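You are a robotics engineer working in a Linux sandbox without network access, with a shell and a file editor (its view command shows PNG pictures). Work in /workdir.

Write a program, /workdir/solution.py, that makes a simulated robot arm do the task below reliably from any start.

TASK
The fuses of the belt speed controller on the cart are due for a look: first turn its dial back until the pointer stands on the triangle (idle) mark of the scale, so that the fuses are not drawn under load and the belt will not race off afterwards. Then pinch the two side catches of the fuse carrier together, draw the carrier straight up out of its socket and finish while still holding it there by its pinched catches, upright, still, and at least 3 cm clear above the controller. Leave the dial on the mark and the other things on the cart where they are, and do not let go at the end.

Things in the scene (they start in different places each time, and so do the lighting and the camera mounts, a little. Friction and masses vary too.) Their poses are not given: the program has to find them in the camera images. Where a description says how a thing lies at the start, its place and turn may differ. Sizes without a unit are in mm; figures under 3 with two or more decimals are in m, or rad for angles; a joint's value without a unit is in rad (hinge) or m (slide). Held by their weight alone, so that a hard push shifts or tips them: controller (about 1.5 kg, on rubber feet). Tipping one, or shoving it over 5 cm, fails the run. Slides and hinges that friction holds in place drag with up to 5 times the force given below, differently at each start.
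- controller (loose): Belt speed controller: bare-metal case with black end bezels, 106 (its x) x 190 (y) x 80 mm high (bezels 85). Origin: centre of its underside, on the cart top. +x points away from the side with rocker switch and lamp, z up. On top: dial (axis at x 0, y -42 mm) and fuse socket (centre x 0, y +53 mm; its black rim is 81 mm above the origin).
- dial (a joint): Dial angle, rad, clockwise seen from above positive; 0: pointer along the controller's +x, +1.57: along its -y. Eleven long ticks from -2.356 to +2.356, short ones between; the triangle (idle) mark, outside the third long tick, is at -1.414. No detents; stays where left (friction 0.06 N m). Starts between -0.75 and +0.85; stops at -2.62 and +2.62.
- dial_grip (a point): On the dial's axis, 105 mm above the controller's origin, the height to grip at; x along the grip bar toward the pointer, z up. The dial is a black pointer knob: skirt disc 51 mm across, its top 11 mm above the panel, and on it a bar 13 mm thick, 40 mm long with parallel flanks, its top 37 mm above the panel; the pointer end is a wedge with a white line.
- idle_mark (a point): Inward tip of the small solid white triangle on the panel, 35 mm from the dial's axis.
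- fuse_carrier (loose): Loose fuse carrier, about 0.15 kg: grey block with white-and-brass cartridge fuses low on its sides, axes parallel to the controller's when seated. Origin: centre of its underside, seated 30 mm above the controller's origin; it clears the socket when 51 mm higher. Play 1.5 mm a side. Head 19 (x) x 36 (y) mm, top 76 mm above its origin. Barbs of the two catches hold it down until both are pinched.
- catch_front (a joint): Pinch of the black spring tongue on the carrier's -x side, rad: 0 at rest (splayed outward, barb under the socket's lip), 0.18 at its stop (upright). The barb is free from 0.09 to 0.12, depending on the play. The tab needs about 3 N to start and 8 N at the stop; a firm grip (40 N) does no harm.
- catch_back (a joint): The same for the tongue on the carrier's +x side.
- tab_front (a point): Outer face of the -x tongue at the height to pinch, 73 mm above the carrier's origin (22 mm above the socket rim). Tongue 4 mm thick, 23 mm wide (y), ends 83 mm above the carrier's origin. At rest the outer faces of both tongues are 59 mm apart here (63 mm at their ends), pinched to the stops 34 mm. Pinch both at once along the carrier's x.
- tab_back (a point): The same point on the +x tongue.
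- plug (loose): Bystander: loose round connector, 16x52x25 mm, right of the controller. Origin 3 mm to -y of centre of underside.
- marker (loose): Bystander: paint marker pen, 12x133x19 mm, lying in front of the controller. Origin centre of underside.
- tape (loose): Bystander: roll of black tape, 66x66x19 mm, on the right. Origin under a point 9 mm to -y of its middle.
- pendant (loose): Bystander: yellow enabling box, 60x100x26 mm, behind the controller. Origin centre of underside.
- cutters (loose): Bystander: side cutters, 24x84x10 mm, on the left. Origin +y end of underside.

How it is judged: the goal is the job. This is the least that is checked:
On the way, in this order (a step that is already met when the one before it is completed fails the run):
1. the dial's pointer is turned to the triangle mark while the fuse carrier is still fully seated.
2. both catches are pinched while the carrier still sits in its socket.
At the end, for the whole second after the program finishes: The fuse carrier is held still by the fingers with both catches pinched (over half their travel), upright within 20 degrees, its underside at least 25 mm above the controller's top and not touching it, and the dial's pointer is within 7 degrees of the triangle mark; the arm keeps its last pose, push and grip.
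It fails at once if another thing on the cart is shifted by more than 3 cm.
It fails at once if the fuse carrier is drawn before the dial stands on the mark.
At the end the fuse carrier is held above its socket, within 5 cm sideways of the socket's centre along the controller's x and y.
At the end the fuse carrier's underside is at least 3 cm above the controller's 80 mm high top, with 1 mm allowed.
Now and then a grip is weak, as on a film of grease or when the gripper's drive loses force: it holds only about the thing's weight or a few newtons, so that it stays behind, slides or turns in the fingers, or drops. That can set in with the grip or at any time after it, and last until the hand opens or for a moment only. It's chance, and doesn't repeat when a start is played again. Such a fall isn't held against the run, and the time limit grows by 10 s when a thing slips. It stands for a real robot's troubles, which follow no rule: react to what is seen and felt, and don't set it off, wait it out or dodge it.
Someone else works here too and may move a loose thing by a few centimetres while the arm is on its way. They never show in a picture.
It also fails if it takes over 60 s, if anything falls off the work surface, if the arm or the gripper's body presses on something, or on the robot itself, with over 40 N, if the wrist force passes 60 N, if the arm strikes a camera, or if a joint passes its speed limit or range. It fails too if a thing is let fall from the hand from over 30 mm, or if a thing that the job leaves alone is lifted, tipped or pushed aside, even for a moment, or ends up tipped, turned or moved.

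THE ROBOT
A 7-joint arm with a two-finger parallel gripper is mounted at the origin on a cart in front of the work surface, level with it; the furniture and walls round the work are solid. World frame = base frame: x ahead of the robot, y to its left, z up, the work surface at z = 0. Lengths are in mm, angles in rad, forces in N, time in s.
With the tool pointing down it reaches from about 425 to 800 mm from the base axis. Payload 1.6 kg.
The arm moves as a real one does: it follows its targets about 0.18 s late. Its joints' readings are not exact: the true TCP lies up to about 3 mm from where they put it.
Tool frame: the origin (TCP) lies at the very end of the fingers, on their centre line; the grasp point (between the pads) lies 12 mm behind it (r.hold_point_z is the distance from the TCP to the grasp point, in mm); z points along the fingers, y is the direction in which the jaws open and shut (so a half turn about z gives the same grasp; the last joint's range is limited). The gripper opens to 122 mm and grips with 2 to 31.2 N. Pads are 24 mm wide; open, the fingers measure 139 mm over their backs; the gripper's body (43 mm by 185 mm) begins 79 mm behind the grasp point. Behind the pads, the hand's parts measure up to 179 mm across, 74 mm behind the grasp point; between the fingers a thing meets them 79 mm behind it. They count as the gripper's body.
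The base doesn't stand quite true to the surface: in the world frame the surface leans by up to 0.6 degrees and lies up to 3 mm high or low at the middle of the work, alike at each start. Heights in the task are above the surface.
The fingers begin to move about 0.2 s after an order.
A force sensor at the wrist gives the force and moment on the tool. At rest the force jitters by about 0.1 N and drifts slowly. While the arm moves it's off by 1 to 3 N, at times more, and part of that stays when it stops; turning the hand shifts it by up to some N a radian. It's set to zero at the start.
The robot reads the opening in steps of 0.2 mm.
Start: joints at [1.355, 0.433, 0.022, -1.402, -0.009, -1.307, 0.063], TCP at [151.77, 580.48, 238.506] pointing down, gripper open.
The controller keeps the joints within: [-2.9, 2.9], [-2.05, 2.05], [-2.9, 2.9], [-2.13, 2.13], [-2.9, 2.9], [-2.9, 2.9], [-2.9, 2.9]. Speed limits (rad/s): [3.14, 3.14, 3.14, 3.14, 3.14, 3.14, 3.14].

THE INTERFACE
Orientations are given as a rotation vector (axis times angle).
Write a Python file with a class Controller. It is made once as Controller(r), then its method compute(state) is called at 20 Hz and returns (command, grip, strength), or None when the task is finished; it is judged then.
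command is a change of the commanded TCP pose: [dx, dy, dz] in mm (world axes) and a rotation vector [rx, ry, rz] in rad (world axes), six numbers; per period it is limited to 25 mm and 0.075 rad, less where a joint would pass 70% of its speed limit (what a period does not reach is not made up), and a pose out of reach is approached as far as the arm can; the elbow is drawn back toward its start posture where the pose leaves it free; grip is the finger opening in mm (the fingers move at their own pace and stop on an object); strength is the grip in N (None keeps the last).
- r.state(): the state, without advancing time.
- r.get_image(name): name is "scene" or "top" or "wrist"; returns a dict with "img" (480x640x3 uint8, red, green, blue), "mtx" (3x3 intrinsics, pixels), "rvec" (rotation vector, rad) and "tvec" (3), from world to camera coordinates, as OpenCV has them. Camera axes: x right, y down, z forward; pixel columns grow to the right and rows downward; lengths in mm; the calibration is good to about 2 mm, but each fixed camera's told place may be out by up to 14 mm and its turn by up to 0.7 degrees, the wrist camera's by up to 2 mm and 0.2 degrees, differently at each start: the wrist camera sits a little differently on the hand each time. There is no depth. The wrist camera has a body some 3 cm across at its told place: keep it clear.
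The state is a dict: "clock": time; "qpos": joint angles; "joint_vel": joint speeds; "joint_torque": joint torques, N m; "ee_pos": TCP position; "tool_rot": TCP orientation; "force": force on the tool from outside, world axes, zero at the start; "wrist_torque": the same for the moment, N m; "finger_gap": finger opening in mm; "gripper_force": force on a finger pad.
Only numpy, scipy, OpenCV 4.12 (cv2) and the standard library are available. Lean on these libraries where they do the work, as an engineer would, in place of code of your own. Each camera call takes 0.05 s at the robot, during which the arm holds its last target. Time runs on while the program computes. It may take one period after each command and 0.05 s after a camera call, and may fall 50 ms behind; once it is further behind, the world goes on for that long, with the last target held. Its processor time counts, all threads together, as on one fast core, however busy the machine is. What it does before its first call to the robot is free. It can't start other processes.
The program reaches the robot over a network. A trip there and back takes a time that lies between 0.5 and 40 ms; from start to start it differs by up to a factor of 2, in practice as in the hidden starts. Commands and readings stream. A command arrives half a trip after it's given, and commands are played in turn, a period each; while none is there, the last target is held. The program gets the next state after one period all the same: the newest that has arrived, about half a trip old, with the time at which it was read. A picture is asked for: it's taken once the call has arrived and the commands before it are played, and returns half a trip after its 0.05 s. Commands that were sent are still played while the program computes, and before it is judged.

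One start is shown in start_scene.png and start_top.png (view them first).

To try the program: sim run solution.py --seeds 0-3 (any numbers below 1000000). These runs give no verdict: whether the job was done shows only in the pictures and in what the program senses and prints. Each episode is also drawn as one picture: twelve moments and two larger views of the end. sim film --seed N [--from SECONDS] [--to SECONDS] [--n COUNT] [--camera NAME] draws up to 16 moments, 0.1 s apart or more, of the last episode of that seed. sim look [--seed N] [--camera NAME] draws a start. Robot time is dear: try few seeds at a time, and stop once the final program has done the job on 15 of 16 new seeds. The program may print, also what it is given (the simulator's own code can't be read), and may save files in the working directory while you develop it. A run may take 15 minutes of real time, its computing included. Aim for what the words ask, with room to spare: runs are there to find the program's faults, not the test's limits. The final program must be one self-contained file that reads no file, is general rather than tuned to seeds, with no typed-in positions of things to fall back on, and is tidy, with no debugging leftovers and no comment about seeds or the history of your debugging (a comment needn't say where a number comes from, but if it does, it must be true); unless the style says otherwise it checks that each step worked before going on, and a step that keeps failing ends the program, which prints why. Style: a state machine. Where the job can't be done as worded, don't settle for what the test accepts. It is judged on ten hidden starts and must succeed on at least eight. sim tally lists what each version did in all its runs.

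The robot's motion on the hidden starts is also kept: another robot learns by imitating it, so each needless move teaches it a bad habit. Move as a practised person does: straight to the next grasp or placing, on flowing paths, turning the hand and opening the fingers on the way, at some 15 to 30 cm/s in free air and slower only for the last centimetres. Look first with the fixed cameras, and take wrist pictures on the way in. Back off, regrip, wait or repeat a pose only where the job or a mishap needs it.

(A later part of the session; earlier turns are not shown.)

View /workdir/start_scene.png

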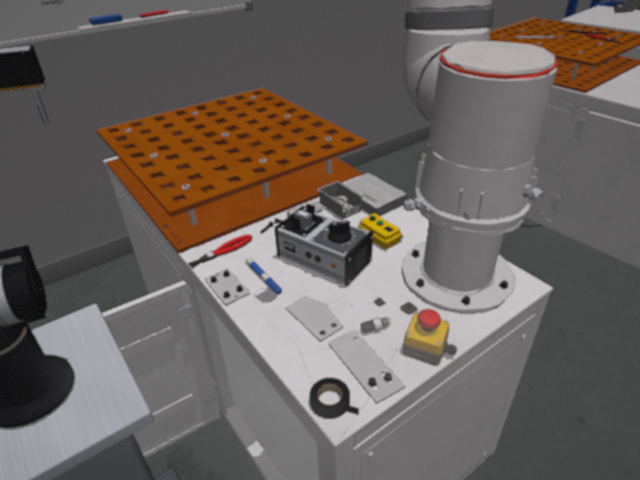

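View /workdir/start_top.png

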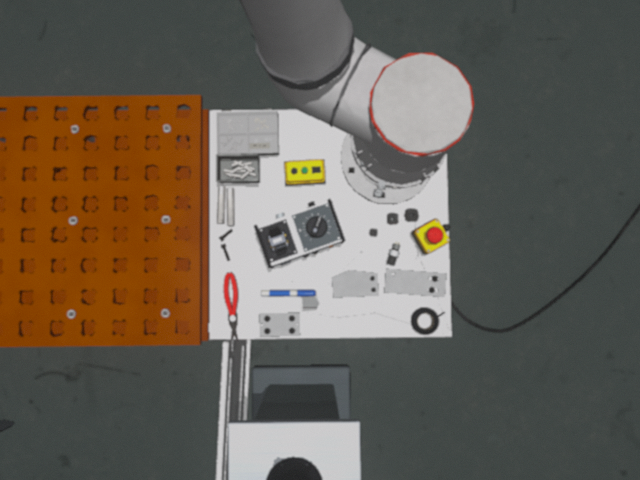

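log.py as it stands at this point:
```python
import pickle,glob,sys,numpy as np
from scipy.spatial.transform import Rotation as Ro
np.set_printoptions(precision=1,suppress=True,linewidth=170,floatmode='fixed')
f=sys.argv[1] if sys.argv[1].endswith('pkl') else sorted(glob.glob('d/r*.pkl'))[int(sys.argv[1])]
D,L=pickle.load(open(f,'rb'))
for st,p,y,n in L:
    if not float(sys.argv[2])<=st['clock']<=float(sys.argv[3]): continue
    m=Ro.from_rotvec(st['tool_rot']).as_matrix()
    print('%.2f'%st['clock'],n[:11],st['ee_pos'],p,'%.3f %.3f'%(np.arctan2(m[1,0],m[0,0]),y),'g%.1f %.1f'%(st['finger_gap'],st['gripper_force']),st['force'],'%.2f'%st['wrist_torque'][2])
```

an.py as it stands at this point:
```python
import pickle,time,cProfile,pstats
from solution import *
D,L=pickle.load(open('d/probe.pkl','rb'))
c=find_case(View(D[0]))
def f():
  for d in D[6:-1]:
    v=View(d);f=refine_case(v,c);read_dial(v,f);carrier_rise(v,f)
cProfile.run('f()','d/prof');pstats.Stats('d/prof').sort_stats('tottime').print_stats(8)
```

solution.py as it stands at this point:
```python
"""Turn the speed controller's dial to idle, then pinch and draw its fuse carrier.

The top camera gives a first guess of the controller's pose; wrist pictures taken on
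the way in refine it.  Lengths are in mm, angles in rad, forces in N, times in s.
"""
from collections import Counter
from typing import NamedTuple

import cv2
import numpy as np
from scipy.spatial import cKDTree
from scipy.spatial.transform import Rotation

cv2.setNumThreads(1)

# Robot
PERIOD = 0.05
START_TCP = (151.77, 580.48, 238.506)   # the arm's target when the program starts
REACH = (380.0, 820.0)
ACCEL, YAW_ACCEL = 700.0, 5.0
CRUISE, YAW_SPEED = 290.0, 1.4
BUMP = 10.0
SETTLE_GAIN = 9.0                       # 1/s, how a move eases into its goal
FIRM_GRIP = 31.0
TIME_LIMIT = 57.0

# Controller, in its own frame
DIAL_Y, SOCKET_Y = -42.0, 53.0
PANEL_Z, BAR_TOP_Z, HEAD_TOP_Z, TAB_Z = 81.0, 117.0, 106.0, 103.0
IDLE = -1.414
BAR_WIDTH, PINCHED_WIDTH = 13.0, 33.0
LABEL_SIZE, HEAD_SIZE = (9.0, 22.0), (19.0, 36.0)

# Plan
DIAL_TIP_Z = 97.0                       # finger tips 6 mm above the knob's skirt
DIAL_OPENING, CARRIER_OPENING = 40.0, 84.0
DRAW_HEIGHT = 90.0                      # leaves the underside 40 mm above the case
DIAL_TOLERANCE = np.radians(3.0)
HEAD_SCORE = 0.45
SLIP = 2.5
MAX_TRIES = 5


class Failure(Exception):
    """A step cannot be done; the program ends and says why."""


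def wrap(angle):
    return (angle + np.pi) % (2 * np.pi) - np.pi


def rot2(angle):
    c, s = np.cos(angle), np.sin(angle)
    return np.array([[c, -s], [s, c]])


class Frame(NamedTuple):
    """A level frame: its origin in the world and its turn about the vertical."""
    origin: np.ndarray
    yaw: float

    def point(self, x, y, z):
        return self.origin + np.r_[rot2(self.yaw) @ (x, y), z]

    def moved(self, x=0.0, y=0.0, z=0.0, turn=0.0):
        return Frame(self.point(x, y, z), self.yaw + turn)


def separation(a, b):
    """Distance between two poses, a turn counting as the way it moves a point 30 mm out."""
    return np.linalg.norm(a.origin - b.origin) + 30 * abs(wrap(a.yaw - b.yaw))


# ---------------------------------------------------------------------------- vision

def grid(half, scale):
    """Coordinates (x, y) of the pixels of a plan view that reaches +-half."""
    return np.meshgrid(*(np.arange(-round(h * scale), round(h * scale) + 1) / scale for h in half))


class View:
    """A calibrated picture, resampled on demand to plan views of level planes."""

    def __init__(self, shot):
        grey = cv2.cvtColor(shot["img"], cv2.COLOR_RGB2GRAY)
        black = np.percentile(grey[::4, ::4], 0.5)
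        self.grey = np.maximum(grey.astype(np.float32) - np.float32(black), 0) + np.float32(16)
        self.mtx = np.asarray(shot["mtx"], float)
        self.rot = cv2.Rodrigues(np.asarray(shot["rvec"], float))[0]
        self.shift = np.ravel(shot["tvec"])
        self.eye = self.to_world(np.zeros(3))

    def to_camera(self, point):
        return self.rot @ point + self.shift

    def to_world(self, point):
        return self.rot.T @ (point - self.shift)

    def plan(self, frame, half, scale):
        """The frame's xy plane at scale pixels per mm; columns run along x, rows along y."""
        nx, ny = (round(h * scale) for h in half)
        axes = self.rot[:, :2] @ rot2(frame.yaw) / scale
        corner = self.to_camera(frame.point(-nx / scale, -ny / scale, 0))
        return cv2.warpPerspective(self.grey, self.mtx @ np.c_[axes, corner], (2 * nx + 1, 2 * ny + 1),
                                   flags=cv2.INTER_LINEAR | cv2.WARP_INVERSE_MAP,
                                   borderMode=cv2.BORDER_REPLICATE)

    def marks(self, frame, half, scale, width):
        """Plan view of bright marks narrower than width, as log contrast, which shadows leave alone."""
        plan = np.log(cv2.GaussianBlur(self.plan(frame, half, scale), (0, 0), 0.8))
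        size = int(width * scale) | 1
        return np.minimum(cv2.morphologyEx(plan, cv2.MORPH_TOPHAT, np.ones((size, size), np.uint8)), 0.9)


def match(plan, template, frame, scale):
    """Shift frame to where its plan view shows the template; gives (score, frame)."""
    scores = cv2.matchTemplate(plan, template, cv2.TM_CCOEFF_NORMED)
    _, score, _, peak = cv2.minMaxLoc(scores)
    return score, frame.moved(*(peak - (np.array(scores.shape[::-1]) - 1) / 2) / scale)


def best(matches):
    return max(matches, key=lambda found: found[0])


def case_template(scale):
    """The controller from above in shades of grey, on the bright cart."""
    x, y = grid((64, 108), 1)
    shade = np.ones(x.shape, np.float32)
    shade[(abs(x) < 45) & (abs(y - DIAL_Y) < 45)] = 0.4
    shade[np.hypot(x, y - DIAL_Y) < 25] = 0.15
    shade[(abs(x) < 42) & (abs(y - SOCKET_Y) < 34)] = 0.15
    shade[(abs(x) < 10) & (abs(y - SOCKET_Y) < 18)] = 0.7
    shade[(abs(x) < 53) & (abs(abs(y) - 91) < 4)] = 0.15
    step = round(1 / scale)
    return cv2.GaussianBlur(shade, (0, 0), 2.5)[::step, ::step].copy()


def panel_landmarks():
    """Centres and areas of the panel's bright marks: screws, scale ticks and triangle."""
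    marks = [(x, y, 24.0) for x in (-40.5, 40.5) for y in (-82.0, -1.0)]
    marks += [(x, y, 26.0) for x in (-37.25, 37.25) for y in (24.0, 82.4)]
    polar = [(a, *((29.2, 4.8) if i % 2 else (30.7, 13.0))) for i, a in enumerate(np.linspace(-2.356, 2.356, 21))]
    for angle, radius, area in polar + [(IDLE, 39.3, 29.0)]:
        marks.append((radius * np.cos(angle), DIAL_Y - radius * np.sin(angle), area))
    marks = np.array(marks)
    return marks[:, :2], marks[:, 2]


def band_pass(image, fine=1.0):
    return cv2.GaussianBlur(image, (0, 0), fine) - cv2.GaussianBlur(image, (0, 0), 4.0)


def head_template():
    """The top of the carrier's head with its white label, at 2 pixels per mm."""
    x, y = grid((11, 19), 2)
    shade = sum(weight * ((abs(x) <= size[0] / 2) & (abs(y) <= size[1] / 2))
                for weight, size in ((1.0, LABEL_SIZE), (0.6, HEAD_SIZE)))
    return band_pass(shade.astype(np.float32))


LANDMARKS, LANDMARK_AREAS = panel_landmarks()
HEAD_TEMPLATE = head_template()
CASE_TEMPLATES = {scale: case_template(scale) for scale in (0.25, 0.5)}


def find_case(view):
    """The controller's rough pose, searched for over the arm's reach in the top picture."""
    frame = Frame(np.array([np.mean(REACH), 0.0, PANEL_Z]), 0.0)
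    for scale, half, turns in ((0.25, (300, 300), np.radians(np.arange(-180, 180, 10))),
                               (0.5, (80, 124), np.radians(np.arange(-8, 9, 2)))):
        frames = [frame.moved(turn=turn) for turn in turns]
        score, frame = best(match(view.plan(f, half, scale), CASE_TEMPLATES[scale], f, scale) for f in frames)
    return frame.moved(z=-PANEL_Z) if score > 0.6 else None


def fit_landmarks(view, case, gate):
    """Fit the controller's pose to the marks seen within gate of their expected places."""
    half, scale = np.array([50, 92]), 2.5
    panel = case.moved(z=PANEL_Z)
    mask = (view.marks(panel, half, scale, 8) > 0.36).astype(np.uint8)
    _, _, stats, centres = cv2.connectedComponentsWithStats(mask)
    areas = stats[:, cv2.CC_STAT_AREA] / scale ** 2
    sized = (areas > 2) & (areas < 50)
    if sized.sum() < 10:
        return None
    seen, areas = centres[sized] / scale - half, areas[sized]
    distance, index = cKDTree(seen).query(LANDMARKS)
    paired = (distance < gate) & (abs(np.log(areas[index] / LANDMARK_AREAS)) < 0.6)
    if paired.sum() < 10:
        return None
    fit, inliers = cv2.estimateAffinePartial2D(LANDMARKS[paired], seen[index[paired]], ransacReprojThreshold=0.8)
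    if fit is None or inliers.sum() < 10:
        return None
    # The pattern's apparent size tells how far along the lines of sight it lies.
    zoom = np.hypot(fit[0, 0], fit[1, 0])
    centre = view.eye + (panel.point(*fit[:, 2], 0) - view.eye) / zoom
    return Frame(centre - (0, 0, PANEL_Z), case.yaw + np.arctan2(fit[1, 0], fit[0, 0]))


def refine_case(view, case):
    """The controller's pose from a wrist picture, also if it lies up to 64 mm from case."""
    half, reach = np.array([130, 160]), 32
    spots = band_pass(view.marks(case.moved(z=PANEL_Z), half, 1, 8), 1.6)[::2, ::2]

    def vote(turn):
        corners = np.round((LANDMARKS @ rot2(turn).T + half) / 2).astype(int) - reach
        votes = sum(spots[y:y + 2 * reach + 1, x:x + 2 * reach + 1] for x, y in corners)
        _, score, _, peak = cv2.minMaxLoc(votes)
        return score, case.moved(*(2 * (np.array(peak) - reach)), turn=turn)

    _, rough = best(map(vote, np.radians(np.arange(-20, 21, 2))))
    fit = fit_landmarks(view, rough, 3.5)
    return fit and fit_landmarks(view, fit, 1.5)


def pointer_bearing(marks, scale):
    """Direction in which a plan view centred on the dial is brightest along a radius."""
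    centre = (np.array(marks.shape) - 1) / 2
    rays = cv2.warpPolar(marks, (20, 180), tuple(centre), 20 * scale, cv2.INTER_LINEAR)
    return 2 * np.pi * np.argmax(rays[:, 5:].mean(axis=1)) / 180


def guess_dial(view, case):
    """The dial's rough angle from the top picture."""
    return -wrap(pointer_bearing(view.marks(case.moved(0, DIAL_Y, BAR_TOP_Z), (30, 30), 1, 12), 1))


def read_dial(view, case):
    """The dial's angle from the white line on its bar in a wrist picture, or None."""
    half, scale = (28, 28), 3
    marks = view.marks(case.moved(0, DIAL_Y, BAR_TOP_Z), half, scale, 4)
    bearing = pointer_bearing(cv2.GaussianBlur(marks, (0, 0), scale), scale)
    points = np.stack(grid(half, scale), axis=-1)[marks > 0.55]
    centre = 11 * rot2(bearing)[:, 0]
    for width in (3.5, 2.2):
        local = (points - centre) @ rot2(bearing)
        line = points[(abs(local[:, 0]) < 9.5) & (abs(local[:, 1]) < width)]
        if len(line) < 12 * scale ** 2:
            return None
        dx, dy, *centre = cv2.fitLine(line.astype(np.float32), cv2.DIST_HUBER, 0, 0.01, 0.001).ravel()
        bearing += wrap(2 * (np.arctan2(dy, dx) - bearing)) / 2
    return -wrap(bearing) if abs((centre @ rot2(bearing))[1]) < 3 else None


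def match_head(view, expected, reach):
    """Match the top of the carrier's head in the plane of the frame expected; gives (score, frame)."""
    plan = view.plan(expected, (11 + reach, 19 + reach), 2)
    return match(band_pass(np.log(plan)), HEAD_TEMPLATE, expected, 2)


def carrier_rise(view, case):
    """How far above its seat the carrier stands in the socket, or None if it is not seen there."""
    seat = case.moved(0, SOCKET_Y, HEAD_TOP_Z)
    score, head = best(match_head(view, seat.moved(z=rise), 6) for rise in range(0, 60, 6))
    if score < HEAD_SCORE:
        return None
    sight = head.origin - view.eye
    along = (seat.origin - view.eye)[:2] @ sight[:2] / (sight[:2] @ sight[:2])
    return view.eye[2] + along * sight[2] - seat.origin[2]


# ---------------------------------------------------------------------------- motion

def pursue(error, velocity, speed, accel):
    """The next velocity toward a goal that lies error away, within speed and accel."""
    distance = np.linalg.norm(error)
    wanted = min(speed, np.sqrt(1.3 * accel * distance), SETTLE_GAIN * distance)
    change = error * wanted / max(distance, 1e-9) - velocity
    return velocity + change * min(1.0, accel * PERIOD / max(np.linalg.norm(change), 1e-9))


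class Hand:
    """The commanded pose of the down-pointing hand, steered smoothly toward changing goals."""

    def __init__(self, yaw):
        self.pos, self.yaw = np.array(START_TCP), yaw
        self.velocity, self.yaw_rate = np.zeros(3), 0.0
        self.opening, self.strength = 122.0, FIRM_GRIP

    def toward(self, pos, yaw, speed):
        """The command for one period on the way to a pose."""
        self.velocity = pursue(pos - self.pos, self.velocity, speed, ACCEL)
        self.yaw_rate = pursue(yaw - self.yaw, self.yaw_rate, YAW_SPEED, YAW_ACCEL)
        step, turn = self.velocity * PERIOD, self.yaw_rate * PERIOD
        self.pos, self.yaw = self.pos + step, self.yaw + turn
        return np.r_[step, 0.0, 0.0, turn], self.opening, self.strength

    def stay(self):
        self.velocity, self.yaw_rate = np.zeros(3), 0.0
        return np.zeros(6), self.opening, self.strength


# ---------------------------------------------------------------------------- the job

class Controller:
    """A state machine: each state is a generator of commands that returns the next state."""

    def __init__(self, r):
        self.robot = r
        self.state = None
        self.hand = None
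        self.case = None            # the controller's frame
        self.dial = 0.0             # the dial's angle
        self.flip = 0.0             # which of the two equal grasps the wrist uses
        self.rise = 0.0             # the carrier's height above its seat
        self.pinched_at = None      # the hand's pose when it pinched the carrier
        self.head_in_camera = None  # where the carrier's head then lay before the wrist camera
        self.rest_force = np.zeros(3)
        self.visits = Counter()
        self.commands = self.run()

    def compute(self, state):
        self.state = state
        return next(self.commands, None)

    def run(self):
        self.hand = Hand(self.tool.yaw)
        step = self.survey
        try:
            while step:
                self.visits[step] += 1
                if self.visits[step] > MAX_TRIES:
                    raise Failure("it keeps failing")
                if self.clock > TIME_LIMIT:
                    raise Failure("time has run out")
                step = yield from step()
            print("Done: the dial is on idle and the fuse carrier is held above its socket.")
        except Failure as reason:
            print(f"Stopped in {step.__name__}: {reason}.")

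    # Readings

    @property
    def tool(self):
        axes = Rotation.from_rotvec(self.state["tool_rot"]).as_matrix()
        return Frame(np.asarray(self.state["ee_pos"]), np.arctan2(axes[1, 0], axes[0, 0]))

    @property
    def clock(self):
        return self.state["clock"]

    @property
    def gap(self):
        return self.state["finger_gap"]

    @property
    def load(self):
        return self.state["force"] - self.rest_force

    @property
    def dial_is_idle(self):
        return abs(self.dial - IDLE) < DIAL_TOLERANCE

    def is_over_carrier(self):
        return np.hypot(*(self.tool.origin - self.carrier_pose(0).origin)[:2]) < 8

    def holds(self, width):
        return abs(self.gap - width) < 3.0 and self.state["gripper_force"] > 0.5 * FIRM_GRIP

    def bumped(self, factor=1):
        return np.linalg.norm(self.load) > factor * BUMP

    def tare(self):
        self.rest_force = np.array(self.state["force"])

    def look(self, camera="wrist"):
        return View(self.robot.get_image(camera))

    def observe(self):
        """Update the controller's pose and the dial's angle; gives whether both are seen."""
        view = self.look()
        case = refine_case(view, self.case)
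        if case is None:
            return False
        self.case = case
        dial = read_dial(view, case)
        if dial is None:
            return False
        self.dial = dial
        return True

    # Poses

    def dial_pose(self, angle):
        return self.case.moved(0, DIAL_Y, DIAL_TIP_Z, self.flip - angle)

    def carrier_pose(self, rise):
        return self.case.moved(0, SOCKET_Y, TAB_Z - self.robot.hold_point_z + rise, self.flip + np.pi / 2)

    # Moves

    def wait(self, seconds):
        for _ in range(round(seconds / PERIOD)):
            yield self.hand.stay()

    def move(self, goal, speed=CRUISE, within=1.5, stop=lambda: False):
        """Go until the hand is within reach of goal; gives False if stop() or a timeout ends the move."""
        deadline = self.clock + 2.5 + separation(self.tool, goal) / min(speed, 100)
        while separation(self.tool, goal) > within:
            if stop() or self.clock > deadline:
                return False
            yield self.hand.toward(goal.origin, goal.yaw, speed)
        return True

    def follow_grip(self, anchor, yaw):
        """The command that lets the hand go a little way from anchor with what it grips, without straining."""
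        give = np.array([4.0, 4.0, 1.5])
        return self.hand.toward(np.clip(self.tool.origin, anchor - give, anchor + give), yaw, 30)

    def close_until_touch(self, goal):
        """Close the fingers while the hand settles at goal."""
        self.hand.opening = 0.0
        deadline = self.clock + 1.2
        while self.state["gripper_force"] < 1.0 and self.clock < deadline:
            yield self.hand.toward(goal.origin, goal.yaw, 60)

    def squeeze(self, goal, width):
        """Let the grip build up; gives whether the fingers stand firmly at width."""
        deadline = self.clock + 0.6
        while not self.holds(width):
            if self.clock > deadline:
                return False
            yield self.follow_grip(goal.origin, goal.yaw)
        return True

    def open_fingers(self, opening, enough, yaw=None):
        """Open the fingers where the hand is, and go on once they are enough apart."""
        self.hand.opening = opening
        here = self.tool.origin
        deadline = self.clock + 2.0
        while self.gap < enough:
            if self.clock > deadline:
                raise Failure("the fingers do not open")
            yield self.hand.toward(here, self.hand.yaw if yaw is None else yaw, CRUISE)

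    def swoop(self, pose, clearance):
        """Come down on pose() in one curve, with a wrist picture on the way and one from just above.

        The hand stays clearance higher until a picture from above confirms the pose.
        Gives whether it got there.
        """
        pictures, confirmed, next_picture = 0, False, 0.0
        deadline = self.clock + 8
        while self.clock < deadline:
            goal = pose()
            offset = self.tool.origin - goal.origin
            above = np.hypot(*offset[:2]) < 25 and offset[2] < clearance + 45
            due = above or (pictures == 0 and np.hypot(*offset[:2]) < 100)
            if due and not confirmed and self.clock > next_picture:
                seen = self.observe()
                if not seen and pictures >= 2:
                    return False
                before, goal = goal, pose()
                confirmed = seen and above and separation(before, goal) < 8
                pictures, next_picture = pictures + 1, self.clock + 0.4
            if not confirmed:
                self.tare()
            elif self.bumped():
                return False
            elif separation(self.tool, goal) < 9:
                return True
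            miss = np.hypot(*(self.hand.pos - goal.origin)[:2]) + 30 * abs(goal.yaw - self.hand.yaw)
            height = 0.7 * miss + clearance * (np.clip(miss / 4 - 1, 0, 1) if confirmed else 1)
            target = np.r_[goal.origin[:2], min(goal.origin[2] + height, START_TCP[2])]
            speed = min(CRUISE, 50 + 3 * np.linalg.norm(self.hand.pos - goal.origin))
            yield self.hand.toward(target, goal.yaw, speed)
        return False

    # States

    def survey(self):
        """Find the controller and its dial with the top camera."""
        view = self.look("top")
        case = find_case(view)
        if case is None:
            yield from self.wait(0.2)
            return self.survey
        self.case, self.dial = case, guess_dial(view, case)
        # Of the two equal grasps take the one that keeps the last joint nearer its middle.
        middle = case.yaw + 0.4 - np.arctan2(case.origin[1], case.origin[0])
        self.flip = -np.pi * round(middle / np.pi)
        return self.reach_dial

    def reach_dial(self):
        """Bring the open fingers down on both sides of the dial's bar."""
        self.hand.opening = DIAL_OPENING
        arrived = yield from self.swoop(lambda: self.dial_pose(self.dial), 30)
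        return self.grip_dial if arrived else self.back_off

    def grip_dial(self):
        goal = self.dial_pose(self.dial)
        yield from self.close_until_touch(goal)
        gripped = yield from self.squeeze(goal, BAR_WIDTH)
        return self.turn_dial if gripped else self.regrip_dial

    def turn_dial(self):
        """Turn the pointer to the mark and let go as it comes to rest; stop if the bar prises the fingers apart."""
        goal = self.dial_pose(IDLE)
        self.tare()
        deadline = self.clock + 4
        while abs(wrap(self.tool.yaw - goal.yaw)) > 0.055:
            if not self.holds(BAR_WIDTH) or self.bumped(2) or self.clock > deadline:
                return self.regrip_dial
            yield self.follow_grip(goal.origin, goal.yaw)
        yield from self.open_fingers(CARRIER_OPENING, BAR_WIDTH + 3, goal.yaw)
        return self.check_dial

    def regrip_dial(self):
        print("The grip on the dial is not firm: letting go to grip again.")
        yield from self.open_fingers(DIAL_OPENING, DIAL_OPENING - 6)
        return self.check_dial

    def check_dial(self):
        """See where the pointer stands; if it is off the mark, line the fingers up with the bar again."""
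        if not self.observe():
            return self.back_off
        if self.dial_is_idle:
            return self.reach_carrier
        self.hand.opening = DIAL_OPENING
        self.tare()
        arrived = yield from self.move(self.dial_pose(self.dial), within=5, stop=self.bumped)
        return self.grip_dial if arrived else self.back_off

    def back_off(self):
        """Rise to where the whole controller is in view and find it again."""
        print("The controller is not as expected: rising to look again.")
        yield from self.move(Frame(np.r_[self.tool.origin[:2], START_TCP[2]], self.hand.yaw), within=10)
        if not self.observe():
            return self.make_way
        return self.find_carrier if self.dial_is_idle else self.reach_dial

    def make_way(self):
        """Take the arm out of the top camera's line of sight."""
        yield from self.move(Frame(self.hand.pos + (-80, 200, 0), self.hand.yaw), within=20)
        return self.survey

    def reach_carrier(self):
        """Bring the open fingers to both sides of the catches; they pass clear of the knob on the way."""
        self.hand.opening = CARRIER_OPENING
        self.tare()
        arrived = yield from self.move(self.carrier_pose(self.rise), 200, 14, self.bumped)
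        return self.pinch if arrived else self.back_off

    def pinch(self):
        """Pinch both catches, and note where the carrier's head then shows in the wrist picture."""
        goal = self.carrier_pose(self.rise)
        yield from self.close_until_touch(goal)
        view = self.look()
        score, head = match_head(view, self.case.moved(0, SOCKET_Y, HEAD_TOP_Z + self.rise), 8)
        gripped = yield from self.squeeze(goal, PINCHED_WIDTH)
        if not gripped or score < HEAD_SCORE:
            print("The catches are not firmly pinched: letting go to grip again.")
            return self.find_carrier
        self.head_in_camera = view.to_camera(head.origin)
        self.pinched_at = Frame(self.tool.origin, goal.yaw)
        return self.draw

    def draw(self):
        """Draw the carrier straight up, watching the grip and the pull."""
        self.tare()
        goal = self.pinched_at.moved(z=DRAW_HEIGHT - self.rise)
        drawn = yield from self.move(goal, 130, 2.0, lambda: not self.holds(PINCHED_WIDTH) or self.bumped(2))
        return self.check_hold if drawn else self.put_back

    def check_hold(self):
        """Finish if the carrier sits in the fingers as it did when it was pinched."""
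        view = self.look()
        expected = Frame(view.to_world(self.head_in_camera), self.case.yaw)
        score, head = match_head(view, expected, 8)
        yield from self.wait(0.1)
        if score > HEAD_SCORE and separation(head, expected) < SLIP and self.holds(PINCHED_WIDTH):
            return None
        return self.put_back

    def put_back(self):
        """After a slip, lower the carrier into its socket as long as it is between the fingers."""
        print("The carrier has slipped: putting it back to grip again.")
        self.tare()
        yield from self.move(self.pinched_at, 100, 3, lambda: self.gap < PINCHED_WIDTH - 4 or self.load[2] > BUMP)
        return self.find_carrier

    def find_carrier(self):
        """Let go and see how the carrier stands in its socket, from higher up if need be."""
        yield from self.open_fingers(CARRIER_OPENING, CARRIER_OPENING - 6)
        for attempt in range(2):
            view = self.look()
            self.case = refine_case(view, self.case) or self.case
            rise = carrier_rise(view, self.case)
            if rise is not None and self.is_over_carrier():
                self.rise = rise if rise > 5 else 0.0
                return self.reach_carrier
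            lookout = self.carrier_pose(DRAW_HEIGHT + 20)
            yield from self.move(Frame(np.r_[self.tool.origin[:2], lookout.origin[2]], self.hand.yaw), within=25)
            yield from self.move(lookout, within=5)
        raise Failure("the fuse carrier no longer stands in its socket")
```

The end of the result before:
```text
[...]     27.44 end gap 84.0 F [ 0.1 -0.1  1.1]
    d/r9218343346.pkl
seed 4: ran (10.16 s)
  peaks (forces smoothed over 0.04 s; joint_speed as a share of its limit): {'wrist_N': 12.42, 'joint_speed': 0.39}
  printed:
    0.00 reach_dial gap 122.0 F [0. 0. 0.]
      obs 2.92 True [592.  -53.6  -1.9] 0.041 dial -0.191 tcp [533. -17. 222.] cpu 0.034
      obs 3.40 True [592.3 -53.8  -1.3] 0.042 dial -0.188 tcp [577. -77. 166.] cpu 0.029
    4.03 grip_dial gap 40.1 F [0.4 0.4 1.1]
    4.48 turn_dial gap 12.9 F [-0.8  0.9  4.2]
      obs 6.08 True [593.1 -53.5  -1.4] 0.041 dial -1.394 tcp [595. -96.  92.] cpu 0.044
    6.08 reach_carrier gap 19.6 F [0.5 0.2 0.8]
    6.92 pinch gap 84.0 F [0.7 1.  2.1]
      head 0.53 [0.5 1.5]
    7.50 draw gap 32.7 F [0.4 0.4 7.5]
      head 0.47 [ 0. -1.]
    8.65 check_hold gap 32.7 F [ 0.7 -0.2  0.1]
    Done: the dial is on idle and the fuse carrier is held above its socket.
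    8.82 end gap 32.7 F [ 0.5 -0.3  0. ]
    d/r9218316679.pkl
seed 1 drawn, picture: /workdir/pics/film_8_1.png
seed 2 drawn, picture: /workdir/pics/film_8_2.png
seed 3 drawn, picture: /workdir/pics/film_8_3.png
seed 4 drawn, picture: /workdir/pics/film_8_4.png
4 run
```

```bash
cd /workdir; python3 log.py d/r9218324498.pkl 3.2 7.4; cat > an.py <<'E'
import pickle,glob
import solution as S
from solution import *
np.set_printoptions(precision=1,suppress=True)
o=[]
for f in sorted(glob.glob('d/r*.pkl')):
  D,L=pickle.load(open(f,'rb'))
  for d in D:
    if d['step'] in('pinch','draw','check_hold') and len(o)<24:
      c=Frame(*d['case']);v=View(d);st=d['st']
      e=Frame(st['ee_pos']+(0,0,14.5),c.yaw)
      p=v.plan(e,(19,27),2);b=band_pass(np.log(p))
      o.append(np.vstack([p*1.5,128+b*400]))
while len(o)%12:o.append(o[0]*0)
o=np.vstack([np.hstack(o[i:i+12]) for i in range(0,len(o),12)])
cv2.imwrite('d/m.png',cv2.resize(o.clip(0,255).astype('u1'),None,fx=2,fy=2))
E
python3 an.py
```

View /workdir/d/m.png

```text
3.20 reach_dial [584.6 -29.9 184.2] [591.5 -54.1 148.2] 0.682 0.627 g40.1 0.0 [ 0.1 -0.4  1.8] -0.01
3.25 reach_dial [587.3 -33.9 177.9] [592.2 -56.3 142.1] 0.669 0.626 g40.1 0.0 [-0.1 -0.3  2.2] -0.00
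3.30 reach_dial [590.2 -38.4 170.9] [592.6 -57.8 134.4] 0.657 0.622 g40.1 0.0 [ 0.5 -0.5  2.3] 0.00
3.43 reach_dial [592.2 -51.8 152.1] [592.7 -58.3 126.2] 0.630 0.620 g40.1 0.0 [-0.1  0.2  1.1] 0.01
3.48 reach_dial [592.0 -56.8 147.9] [592.9 -58.6 119.2] 0.622 0.619 g40.1 0.0 [-0.0  0.0  1.7] 0.01
3.53 reach_dial [592.2 -60.7 144.0] [593.0 -59.0 113.3] 0.616 0.619 g40.1 0.0 [ 0.6 -1.4  2.6] -0.01
3.58 reach_dial [593.0 -60.4 138.4] [593.0 -59.2 108.2] 0.614 0.619 g40.1 0.0 [ 0.5 -0.8  2.7] 0.01
3.63 reach_dial [593.2 -59.0 131.6] [593.1 -59.4 103.9] 0.615 0.618 g40.1 0.0 [ 0.2 -0.1  1.8] 0.00
3.68 reach_dial [593.1 -58.2 125.0] [593.1 -59.6 100.6] 0.616 0.618 g40.1 0.0 [-0.0 -0.9  2.0] -0.01
3.73 reach_dial [593.0 -57.7 119.0] [593.2 -59.7  98.8] 0.616 0.618 g40.1 0.0 [-0.1 -0.5  1.7] -0.00
3.78 reach_dial [593.0 -57.5 113.5] [593.2 -59.8  97.7] 0.616 0.618 g40.1 0.0 [-0.2  0.4  2.0] 0.02
3.83 reach_dial [593.1 -57.6 108.8] [593.2 -59.8  97.1] 0.616 0.618 g40.1 0.0 [-0.1  0.1  1.9] -0.00
3.88 grip_dial [593.0 -58.1 105.0] [593.2 -59.8  96.8] 0.616 0.618 g40.1 0.0 [0.1 0.1 1.8] -0.00
3.93 grip_dial [593.0 -58.5 102.3] [593.2 -59.8  96.6] 0.616 0.618 g40.1 0.0 [ 0.4 -0.0  1.8] -0.01
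3.98 grip_dial [593.1 -58.9 100.4] [593.2 -59.8  96.5] 0.615 0.618 g40.1 0.0 [0.5 0.1 1.6] 0.00
4.03 grip_dial [593.2 -59.2  99.1] [593.2 -59.8  96.4] 0.615 0.618 g40.1 0.0 [ 0.6 -0.4  1.4] -0.00
4.08 grip_dial [593.3 -59.4  98.2] [593.2 -59.8  96.4] 0.615 0.618 g40.1 0.0 [ 0.5 -0.5  1.8] 0.01
4.13 grip_dial [593.3 -59.5  97.6] [593.2 -59.8  96.3] 0.615 0.618 g38.6 0.0 [ 0.2 -0.3  2.1] 0.01
4.18 grip_dial [593.3 -59.6  97.0] [593.2 -59.8  96.3] 0.615 0.618 g32.1 0.0 [-0.1 -0.2  2.2] -0.01
4.23 grip_dial [593.2 -59.6  96.4] [593.2 -59.8  96.3] 0.615 0.618 g23.4 0.0 [-0.1 -0.1  2.1] -0.01
4.28 grip_dial [592.8 -59.2  95.9] [593.0 -59.5  96.1] 0.616 0.618 g14.1 1.9 [1.6 0.8 4.0] 0.00
4.33 turn_dial [592.4 -58.7  95.9] [592.7 -59.1  96.0] 0.620 0.631 g12.9 31.0 [ 0.2 -0.3  4.0] -0.00
4.38 turn_dial [592.4 -58.7  95.8] [592.6 -58.9  95.9] 0.620 0.656 g12.9 31.0 [-0.6 -0.9  5.9] 0.00
4.43 turn_dial [592.4 -58.7  95.8] [592.5 -58.8  95.9] 0.620 0.693 g12.9 31.0 [-1.2  0.4  8.7] 0.00
4.48 turn_dial [592.4 -58.7  95.7] [592.5 -58.8  95.8] 0.620 0.743 g12.9 31.0 [-1.8  0.5 11.3] 0.00
4.53 turn_dial [592.4 -58.7  95.7] [592.5 -58.7  95.8] 0.622 0.806 g12.9 31.0 [-2.1  0.0 11.7] -0.18
4.58 turn_dial [592.5 -58.7  95.7] [592.5 -58.7  95.7] 0.639 0.876 g12.9 31.0 [-2.0  0.5 12.0] -0.21
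4.63 turn_dial [592.5 -58.8  95.7] [592.5 -58.8  95.7] 0.669 0.946 g12.9 31.0 [-2.0  0.2 12.1] -0.22
4.68 turn_dial [592.5 -58.9  95.7] [592.5 -58.8  95.7] 0.710 1.016 g12.9 31.0 [-2.1 -0.4 12.4] -0.22
4.73 turn_dial [592.6 -58.9  95.7] [592.5 -58.9  95.7] 0.760 1.086 g12.9 31.0 [-1.1  0.0 12.5] -0.24
4.78 turn_dial [592.6 -59.0  95.7] [592.6 -58.9  95.7] 0.817 1.156 g12.9 31.0 [-1.4  0.3 11.7] -0.23
4.83 turn_dial [592.7 -59.1  95.7] [592.6 -59.0  95.7] 0.878 1.226 g12.9 31.0 [-1.1  0.6 11.9] -0.22
4.88 turn_dial [592.8 -59.2  95.7] [592.7 -59.1  95.7] 0.943 1.287 g12.9 31.0 [-0.8 -0.1 12.2] -0.21
4.93 turn_dial [592.8 -59.3  95.7] [592.8 -59.2  95.7] 1.010 1.339 g12.9 31.0 [-1.8  0.3 11.5] -0.23
4.98 turn_dial [592.9 -59.4  95.6] [592.8 -59.3  95.7] 1.077 1.383 g12.9 31.0 [-1.3  0.1 10.6] -0.22
5.03 turn_dial [593.0 -59.4  95.6] [592.9 -59.4  95.6] 1.142 1.416 g12.9 31.0 [-1.7  0.5 10.9] -0.23
5.08 turn_dial [593.1 -59.5  95.6] [593.0 -59.4  95.6] 1.204 1.437 g12.9 31.0 [-0.8  0.5 10.9] -0.21
5.13 turn_dial [593.2 -59.5  95.6] [593.1 -59.5  95.6] 1.259 1.446 g12.9 31.0 [-1.3  0.0 11.4] -0.23
5.18 turn_dial [593.3 -59.6  95.6] [593.2 -59.5  95.6] 1.306 1.451 g12.9 31.0 [-1.1  0.3 11.1] -0.22
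5.23 turn_dial [593.4 -59.6  95.6] [593.3 -59.6  95.6] 1.345 1.453 g12.9 31.0 [-1.1  0.6 11.4] -0.21
5.28 turn_dial [593.4 -59.6  95.6] [593.3 -59.6  95.6] 1.374 1.455 g12.9 31.0 [-1.2  0.6 11.7] -0.20
5.33 turn_dial [593.4 -59.6  95.6] [593.4 -59.6  95.6] 1.395 1.456 g12.9 31.0 [-1.3  0.6 11.5] -0.22
5.38 turn_dial [593.5 -59.6  95.6] [593.4 -59.6  95.6] 1.410 1.456 g12.9 31.0 [-1.7  0.8 11.5] -0.22
5.43 turn_dial [593.5 -59.6  95.6] [593.4 -59.6  95.6] 1.419 1.456 g12.9 31.0 [-1.8  0.9 12.1] -0.22
5.48 turn_dial [593.5 -59.7  95.6] [593.5 -59.6  95.6] 1.426 1.457 g12.9 31.0 [-1.9  0.9 12.0] -0.20
5.53 turn_dial [593.5 -59.7  95.6] [593.5 -59.6  95.6] 1.430 1.457 g12.9 31.0 [-2.0  0.8 12.1] -0.20
5.58 turn_dial [593.5 -59.6  95.6] [593.5 -59.6  95.6] 1.433 1.457 g12.9 31.0 [-2.1  0.9 12.3] -0.20
5.63 turn_dial [593.8 -59.8  95.0] [593.5 -59.6  95.6] 1.454 1.457 g14.2 0.0 [ 0.0 -0.1  3.2] 0.00
5.68 reach_carri [594.0 -59.3  92.2] [593.4 -57.9  95.5] 1.444 1.469 g20.7 0.0 [ 0.7  0.1 -0.1] -0.08
5.82 reach_carri [593.4 -59.7  92.3] [593.3 -54.4  95.4] 1.454 1.494 g45.2 0.0 [0.4 0.4 0.5] -0.01
5.87 reach_carri [592.9 -59.9  93.0] [593.1 -49.2  95.1] 1.455 1.532 g55.1 0.0 [ 0.1 -0.6  1.9] -0.01
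5.92 reach_carri [592.2 -60.2  93.6] [592.9 -42.2  94.8] 1.458 1.568 g64.8 0.0 [-0.2 -0.2  2.9] 0.02
5.97 reach_carri [591.7 -60.0  92.3] [592.6 -33.4  94.4] 1.466 1.593 g74.7 0.0 [ 0.1 -0.2  1.2] 0.01
6.02 reach_carri [591.2 -59.9  92.5] [592.3 -23.5  94.0] 1.480 1.604 g80.8 0.0 [-0.1 -1.1  1.8] -0.00
6.07 reach_carri [591.6 -58.2  92.8] [592.0 -13.5  93.5] 1.500 1.609 g82.8 0.0 [-0.2 -1.0  2.2] 0.00
6.12 reach_carri [591.5 -53.5  93.0] [591.6  -3.5  93.1] 1.524 1.612 g83.6 0.0 [-0.0 -1.6  1.7] 0.00
6.17 reach_carri [591.4 -44.9  93.0] [591.3   5.9  92.7] 1.547 1.613 g83.8 0.0 [ 0.1 -1.2  2.0] 0.00
6.22 reach_carri [591.6 -33.7  92.9] [591.1  14.1  92.3] 1.568 1.614 g84.0 0.0 [ 0.3 -1.0  1.7] 0.01
6.27 reach_carri [592.2 -20.3  92.6] [590.8  21.0  92.0] 1.589 1.614 g84.0 0.0 [ 0.3 -1.0  1.7] 0.01
6.32 reach_carri [592.9  -7.9  92.4] [590.6  26.7  91.7] 1.604 1.615 g84.0 0.0 [ 0.3 -0.3  1.8] -0.01
6.37 reach_carri [593.0   4.2  92.4] [590.5  30.7  91.5] 1.615 1.615 g84.0 0.0 [0.3 1.0 1.7] -0.00
6.42 reach_carri [592.5  15.4  92.2] [590.4  32.9  91.4] 1.622 1.615 g84.0 0.0 [0.0 1.7 1.5] -0.01
6.47 reach_carri [592.2  21.6  92.0] [590.4  34.0  91.4] 1.624 1.615 g84.0 0.0 [0.3 1.1 1.8] -0.00
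6.52 pinch [591.6  25.7  91.9] [590.4  34.6  91.4] 1.623 1.615 g84.0 0.0 [ 0.3 -0.8  1.7] 0.01
6.57 pinch [591.1  30.2  91.8] [590.4  34.9  91.4] 1.623 1.615 g84.0 0.0 [0.6 0.0 1.4] -0.00
6.62 pinch [590.7  34.1  91.8] [590.4  35.1  91.3] 1.623 1.615 g84.0 0.0 [-0.1  0.2  1.3] -0.01
6.67 pinch [590.8  35.7  91.8] [590.4  35.2  91.3] 1.622 1.615 g84.0 0.0 [0.1 0.3 1.5] 0.02
6.72 pinch [590.6  35.4  91.9] [590.4  35.2  91.3] 1.619 1.615 g84.0 0.0 [0.7 0.1 1.3] 0.01
6.77 pinch [590.4  34.8  92.0] [590.4  35.3  91.3] 1.617 1.615 g82.7 0.0 [ 0.8 -0.2  1.5] -0.01
6.82 pinch [590.2  34.5  92.0] [590.4  35.3  91.3] 1.614 1.615 g76.0 0.0 [ 0.8 -0.1  1.8] -0.01
6.87 pinch [590.1  34.4  92.0] [590.4  35.3  91.3] 1.613 1.615 g67.5 0.0 [ 0.5 -0.2  1.9] 0.02
6.92 pinch [590.0  34.3  92.4] [590.2  34.8  91.8] 1.612 1.615 g58.1 3.8 [ 0.2 -0.1  4.1] -0.00
7.05 draw [589.9  34.3  93.6] [590.1  34.5  94.1] 1.612 1.615 g32.5 30.3 [-1.5  0.1 11.0] 0.00
7.10 draw [590.0  34.3  93.6] [590.0  34.3  98.0] 1.612 1.615 g32.5 31.0 [-0.1  0.1  9.1] 0.00
7.15 draw [590.0  34.3  93.6] [589.9  34.2 103.7] 1.612 1.615 g32.5 31.0 [0.1 0.3 8.6] 0.02
7.20 draw [590.0  34.3  93.7] [589.9  34.2 110.2] 1.612 1.615 g32.5 30.9 [0.1 0.0 6.6] 0.02
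7.25 draw [589.9  34.3  93.8] [589.9  34.3 116.7] 1.611 1.615 g32.5 30.9 [0.7 0.0 1.6] 0.00
7.30 draw [588.6  34.1  94.3] [589.9  34.3 123.2] 1.611 1.615 g32.5 30.9 [ 3.2  0.2 -2.0] 0.03
7.35 draw [588.6  33.9  97.7] [589.9  34.3 129.7] 1.611 1.615 g32.5 30.9 [ 1.7  0.6 -1.2] 0.02
7.40 draw [588.7  33.6 103.4] [589.9  34.3 136.2] 1.611 1.615 g32.5 30.9 [ 1.6 -0.1 -0.4] 0.00
```

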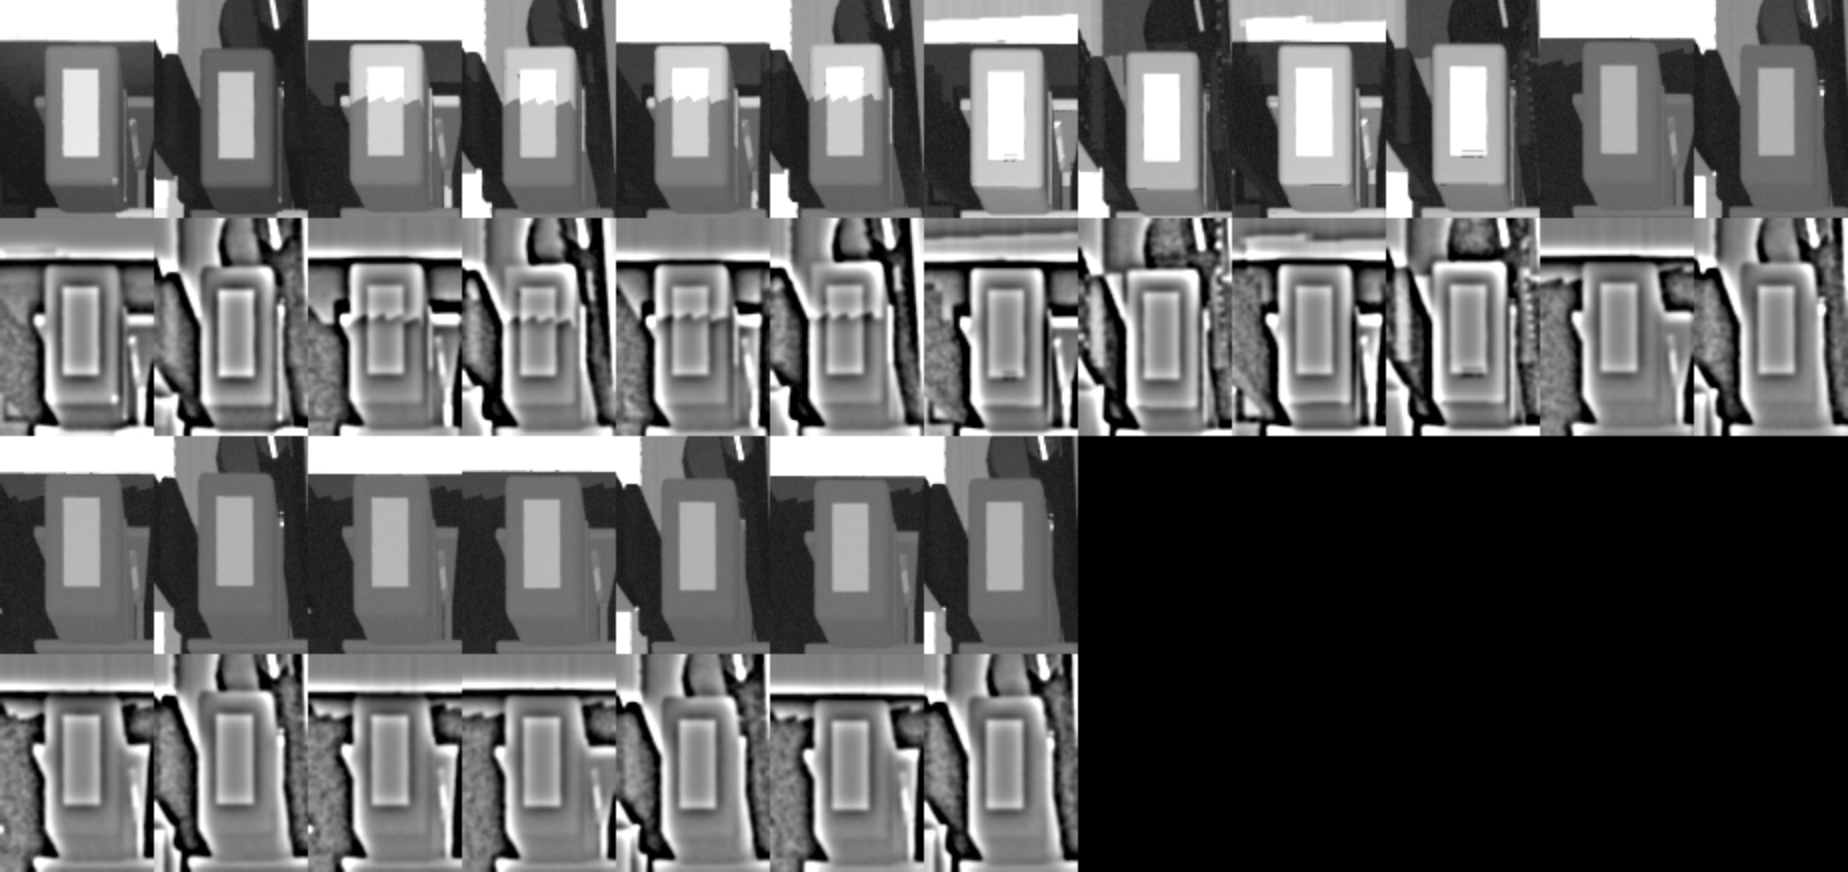

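```bash
cd /workdir; python3 - <<'E'
s=open('solution.py').read()
a=s.index('def band_pass');b=s.index('LANDMARKS, LANDMARK_AREAS =')
s=s[:a]+'''def band_pass(image, fine, coarse):
    return cv2.GaussianBlur(image, (0, 0), fine) - cv2.GaussianBlur(image, (0, 0), coarse)


def label_template():
    """The edges of the white label on the carrier's head, at 2 pixels per mm."""
    x, y = grid((7, 14), 2)
    label = np.clip(LABEL_SIZE[0] + 0.5 - 2 * abs(x), 0, 1) * np.clip(LABEL_SIZE[1] + 0.5 - 2 * abs(y), 0, 1)
    return band_pass(label.astype(np.float32), 1.0, 2.2)


'''+s[b:]
s=s.replace("HEAD_TEMPLATE = head_template()","LABEL_TEMPLATE = label_template()").replace("LABEL_SIZE, HEAD_SIZE = (9.0, 22.0), (19.0, 36.0)","LABEL_SIZE = (9.0, 22.0)")
s=s.replace("half, 1, 8), 1.6)","half, 1, 8), 1.6, 4.0)")
s=s.replace('''    plan = view.plan(expected, (11 + reach, 19 + reach), 2)
    return match(band_pass(np.log(plan)), HEAD_TEMPLATE, expected, 2)''','''    plan = view.plan(expected, (7 + reach, 14 + reach), 2)
    return match(band_pass(np.log(plan), 1.0, 2.2), LABEL_TEMPLATE, expected, 2)''')
s=s.replace('''        give = np.array([4.0, 4.0, 1.5])
        return self.hand.toward(np.clip(self.tool.origin, anchor - give, anchor + give), yaw, 30)''','''        give = np.r_[(self.tool.origin - anchor)[:2], 0.3 * self.load[2]]
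        return self.hand.toward(anchor + np.clip(give, -4, 4), yaw, 30)''')
s=s.replace('''        self.hand.opening = 0.0
''','''        self.hand.opening = 0.0
        self.tare()
''')
s=s.replace('''        goal = self.dial_pose(IDLE)
        self.tare()
''','''        goal = self.dial_pose(IDLE + np.copysign(WRIST_GIVE, IDLE - self.dial))
''')
s=s.replace("DIAL_TIP_Z = 97.0                       # finger tips 6 mm","DIAL_TIP_Z = 99.0                       # finger tips 8 mm").replace("BUMP = 10.0\n","BUMP = 10.0\nWRIST_GIVE = 0.02\n")
s=s.replace('''        self.tare()
        goal = self.pinched_at''','''        goal = self.pinched_at''')
open('solution.py','w').write(s)
E
cat > an.py <<'E'
import pickle,glob
from solution import *
np.set_printoptions(precision=1,suppress=True)
for f in sorted(glob.glob('d/r*.pkl')):
  D,L=pickle.load(open(f,'rb'))
  for d in D[1:]:
      c=Frame(*d['case']);v=View(d);st=d['st']
      e=Frame(st['ee_pos']+(0,0,14.5),c.yaw)
      sc,h=match_head(v,e,8)
      c=refine_case(v,c) or c
      sr=[round(match_head(v,c.moved(0,53,106+r),6)[0],2) for r in range(0,60,6)]
      print(d['step'],st['ee_pos'][2].round(),'%.2f'%sc,h.origin-e.origin,sr,carrier_rise(v,c))
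E
python3 an.py
```

```text
reach_dial 222.0 0.26 [ 7.6 -3.7  0. ] [0.84, 0.73, 0.62, 0.47, 0.4, 0.39, 0.39, 0.38, 0.39, 0.44] -1.2361546737143385
reach_dial 166.0 0.28 [-1.   0.5  0. ] [0.83, 0.7, 0.51, 0.49, 0.44, 0.38, 0.28, 0.26, 0.14, 0.14] 0.2846615577462899
turn_dial 92.0 0.24 [-4.2 -7.7  0. ] [0.51, 0.48, 0.41, 0.38, 0.37, 0.35, 0.26, 0.25, 0.25, 0.21] 0.4248815204477694
pinch 91.0 0.97 [1. 1. 0.] [0.93, 0.84, 0.57, 0.24, 0.19, 0.2, 0.24, 0.31, 0.27, 0.25] -0.2864306233257423
draw 181.0 0.93 [1.4 1.6 0. ] [0.2, 0.2, 0.2, 0.29, 0.27, 0.27, 0.27, 0.28, 0.29, 0.33] None
reach_dial 224.0 0.23 [1.8 0.8 0. ] [0.92, 0.95, 0.87, 0.72, 0.61, 0.51, 0.31, 0.31, 0.3, 0.28] -1.665087830122559
reach_dial 166.0 0.52 [ 5.1 -2.6  0. ] [0.69, 0.6, 0.59, 0.58, 0.54, 0.3, 0.25, 0.26, 0.22, 0.21] -0.8164341639751456
turn_dial 93.0 0.23 [-2.1 -8.7  0. ] [0.54, 0.44, 0.37, 0.3, 0.25, 0.27, 0.21, 0.19, 0.2, 0.17] -12.830625349543482
pinch 92.0 0.80 [-0.2  0.5  0. ] [0.82, 0.67, 0.39, 0.32, 0.29, 0.26, 0.25, 0.27, 0.24, 0.31] 0.8844990864108695
draw 182.0 0.81 [-0.4  0.9  0. ] [0.26, 0.27, 0.27, 0.29, 0.3, 0.3, 0.3, 0.28, 0.29, 0.28] None
find_carrier 95.0 0.83 [1.4 1.7 0. ] [0.83, 0.78, 0.58, 0.29, 0.32, 0.28, 0.23, 0.24, 0.27, 0.29] 2.0837592990231144
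pinch 93.0 0.83 [-0.9  0.7  0. ] [0.81, 0.74, 0.47, 0.32, 0.29, 0.28, 0.26, 0.27, 0.25, 0.31] 0.30182180717565643
draw 180.0 0.85 [-0.7  0.2  0. ] [0.24, 0.26, 0.27, 0.28, 0.31, 0.28, 0.28, 0.27, 0.29, 0.3] None
reach_dial 225.0 0.17 [-3.8 -4.6  0. ] [0.82, 0.83, 0.74, 0.62, 0.49, 0.43, 0.41, 0.39, 0.39, 0.39] -3.2600206636738562
reach_dial 171.0 0.36 [ 3.3 -7.4  0. ] [0.81, 0.68, 0.54, 0.54, 0.53, 0.3, 0.27, 0.34, 0.34, 0.2] -0.9466253236503235
turn_dial 92.0 0.26 [-3.7 -8.2  0. ] [0.49, 0.48, 0.44, 0.38, 0.32, 0.3, 0.27, 0.29, 0.28, 0.22] 0.658135346824281
pinch 92.0 0.87 [1.4 1.6 0. ] [0.86, 0.66, 0.35, 0.34, 0.21, 0.23, 0.26, 0.28, 0.27, 0.26] -0.29231179853331923
draw 182.0 0.83 [1.4 2.1 0. ] [0.23, 0.2, 0.18, 0.35, 0.32, 0.33, 0.33, 0.33, 0.34, 0.35] None
find_carrier 95.0 0.87 [2.9 2.6 0. ] [0.93, 0.87, 0.58, 0.29, 0.27, 0.25, 0.23, 0.23, 0.28, 0.29] 1.837089595193305
pinch 92.0 0.91 [1.5 1.1 0. ] [0.91, 0.81, 0.49, 0.31, 0.23, 0.23, 0.24, 0.28, 0.28, 0.31] -0.5684429506285653
draw 180.0 0.91 [1.5 0.6 0. ] [0.25, 0.22, 0.19, 0.27, 0.31, 0.3, 0.3, 0.3, 0.3, 0.35] None
reach_dial 224.0 0.19 [ 6.4 -2.3  0. ] [0.95, 0.95, 0.83, 0.74, 0.55, 0.43, 0.41, 0.4, 0.39, 0.41] -2.036131270272165
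reach_dial 166.0 0.50 [ 3.7 -2.1  0. ] [0.58, 0.56, 0.56, 0.53, 0.5, 0.5, 0.33, 0.31, 0.3, 0.25] -0.9272959818472941
turn_dial 93.0 0.22 [-3.2 -9.2  0. ] [0.46, 0.45, 0.42, 0.37, 0.37, 0.36, 0.27, 0.28, 0.26, 0.23] 0.9794595837493887
pinch 92.0 0.98 [0.5 0.1 0. ] [0.95, 0.84, 0.55, 0.27, 0.23, 0.22, 0.24, 0.29, 0.26, 0.35] -0.291981975027511
draw 182.0 0.94 [1.3 0.9 0. ] [0.3, 0.3, 0.24, 0.3, 0.31, 0.32, 0.34, 0.33, 0.3, 0.22] None
find_carrier 96.0 0.93 [0.7 1.2 0. ] [0.95, 0.95, 0.74, 0.36, 0.25, 0.21, 0.2, 0.29, 0.28, 0.23] 1.5747263637071
find_carrier 197.0 0.25 [-4.4 -4.8  0. ] [0.96, 0.95, 0.88, 0.76, 0.56, 0.38, 0.33, 0.14, 0.16, 0.18] 1.0410473215808622
pinch 92.0 0.92 [ 1.2 -0.7  0. ] [0.92, 0.87, 0.64, 0.31, 0.25, 0.21, 0.25, 0.25, 0.26, 0.4] 0.9237352453519918
draw 180.0 0.97 [ 1.2 -0.7  0. ] [0.3, 0.3, 0.2, 0.29, 0.33, 0.31, 0.29, 0.23, 0.21, 0.21] None
find_carrier 93.0 0.91 [ 1.2 -0.7  0. ] [0.94, 0.96, 0.74, 0.35, 0.23, 0.21, 0.23, 0.29, 0.25, 0.32] 1.6671931161956763
find_carrier 198.0 0.24 [-4.3 -5.3  0. ] [0.95, 0.92, 0.88, 0.77, 0.57, 0.39, 0.29, 0.15, 0.18, 0.21] 1.0373802999548332
pinch 92.0 0.93 [ 1.6 -0.1  0. ] [0.95, 0.92, 0.69, 0.32, 0.24, 0.2, 0.25, 0.25, 0.3, 0.43] 0.6698979845702979
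find_carrier 91.0 0.97 [ 0.1 -0.5  0. ] [0.96, 0.86, 0.58, 0.23, 0.23, 0.22, 0.28, 0.26, 0.26, 0.31] -0.5796128268633538
pinch 91.0 0.91 [ 0.6 -0.4  0. ] [0.97, 0.88, 0.58, 0.23, 0.23, 0.22, 0.27, 0.27, 0.25, 0.4] -0.5902543286197783
draw 181.0 0.94 [0.8 0.7 0. ] [0.3, 0.26, 0.27, 0.33, 0.35, 0.35, 0.34, 0.33, 0.33, 0.32] None
find_carrier 94.0 0.96 [2.9 0.8 0. ] [0.94, 0.93, 0.73, 0.29, 0.25, 0.22, 0.23, 0.28, 0.26, 0.28] 0.8930078971231126
pinch 93.0 0.97 [0.8 0.7 0. ] [0.95, 0.92, 0.66, 0.24, 0.23, 0.22, 0.26, 0.3, 0.29, 0.35] 0.0
draw 180.0 0.97 [0.8 0.7 0. ] [0.29, 0.27, 0.27, 0.31, 0.32, 0.32, 0.29, 0.26, 0.24, 0.24] None
find_carrier 93.0 0.96 [0. 0. 0.] [0.94, 0.93, 0.7, 0.31, 0.24, 0.21, 0.22, 0.29, 0.27, 0.26] 1.7630729514103507
find_carrier 197.0 0.25 [-4.4 -4.8  0. ] [0.95, 0.92, 0.89, 0.78, 0.55, 0.37, 0.33, 0.16, 0.17, 0.18] 1.5494432306340116
```

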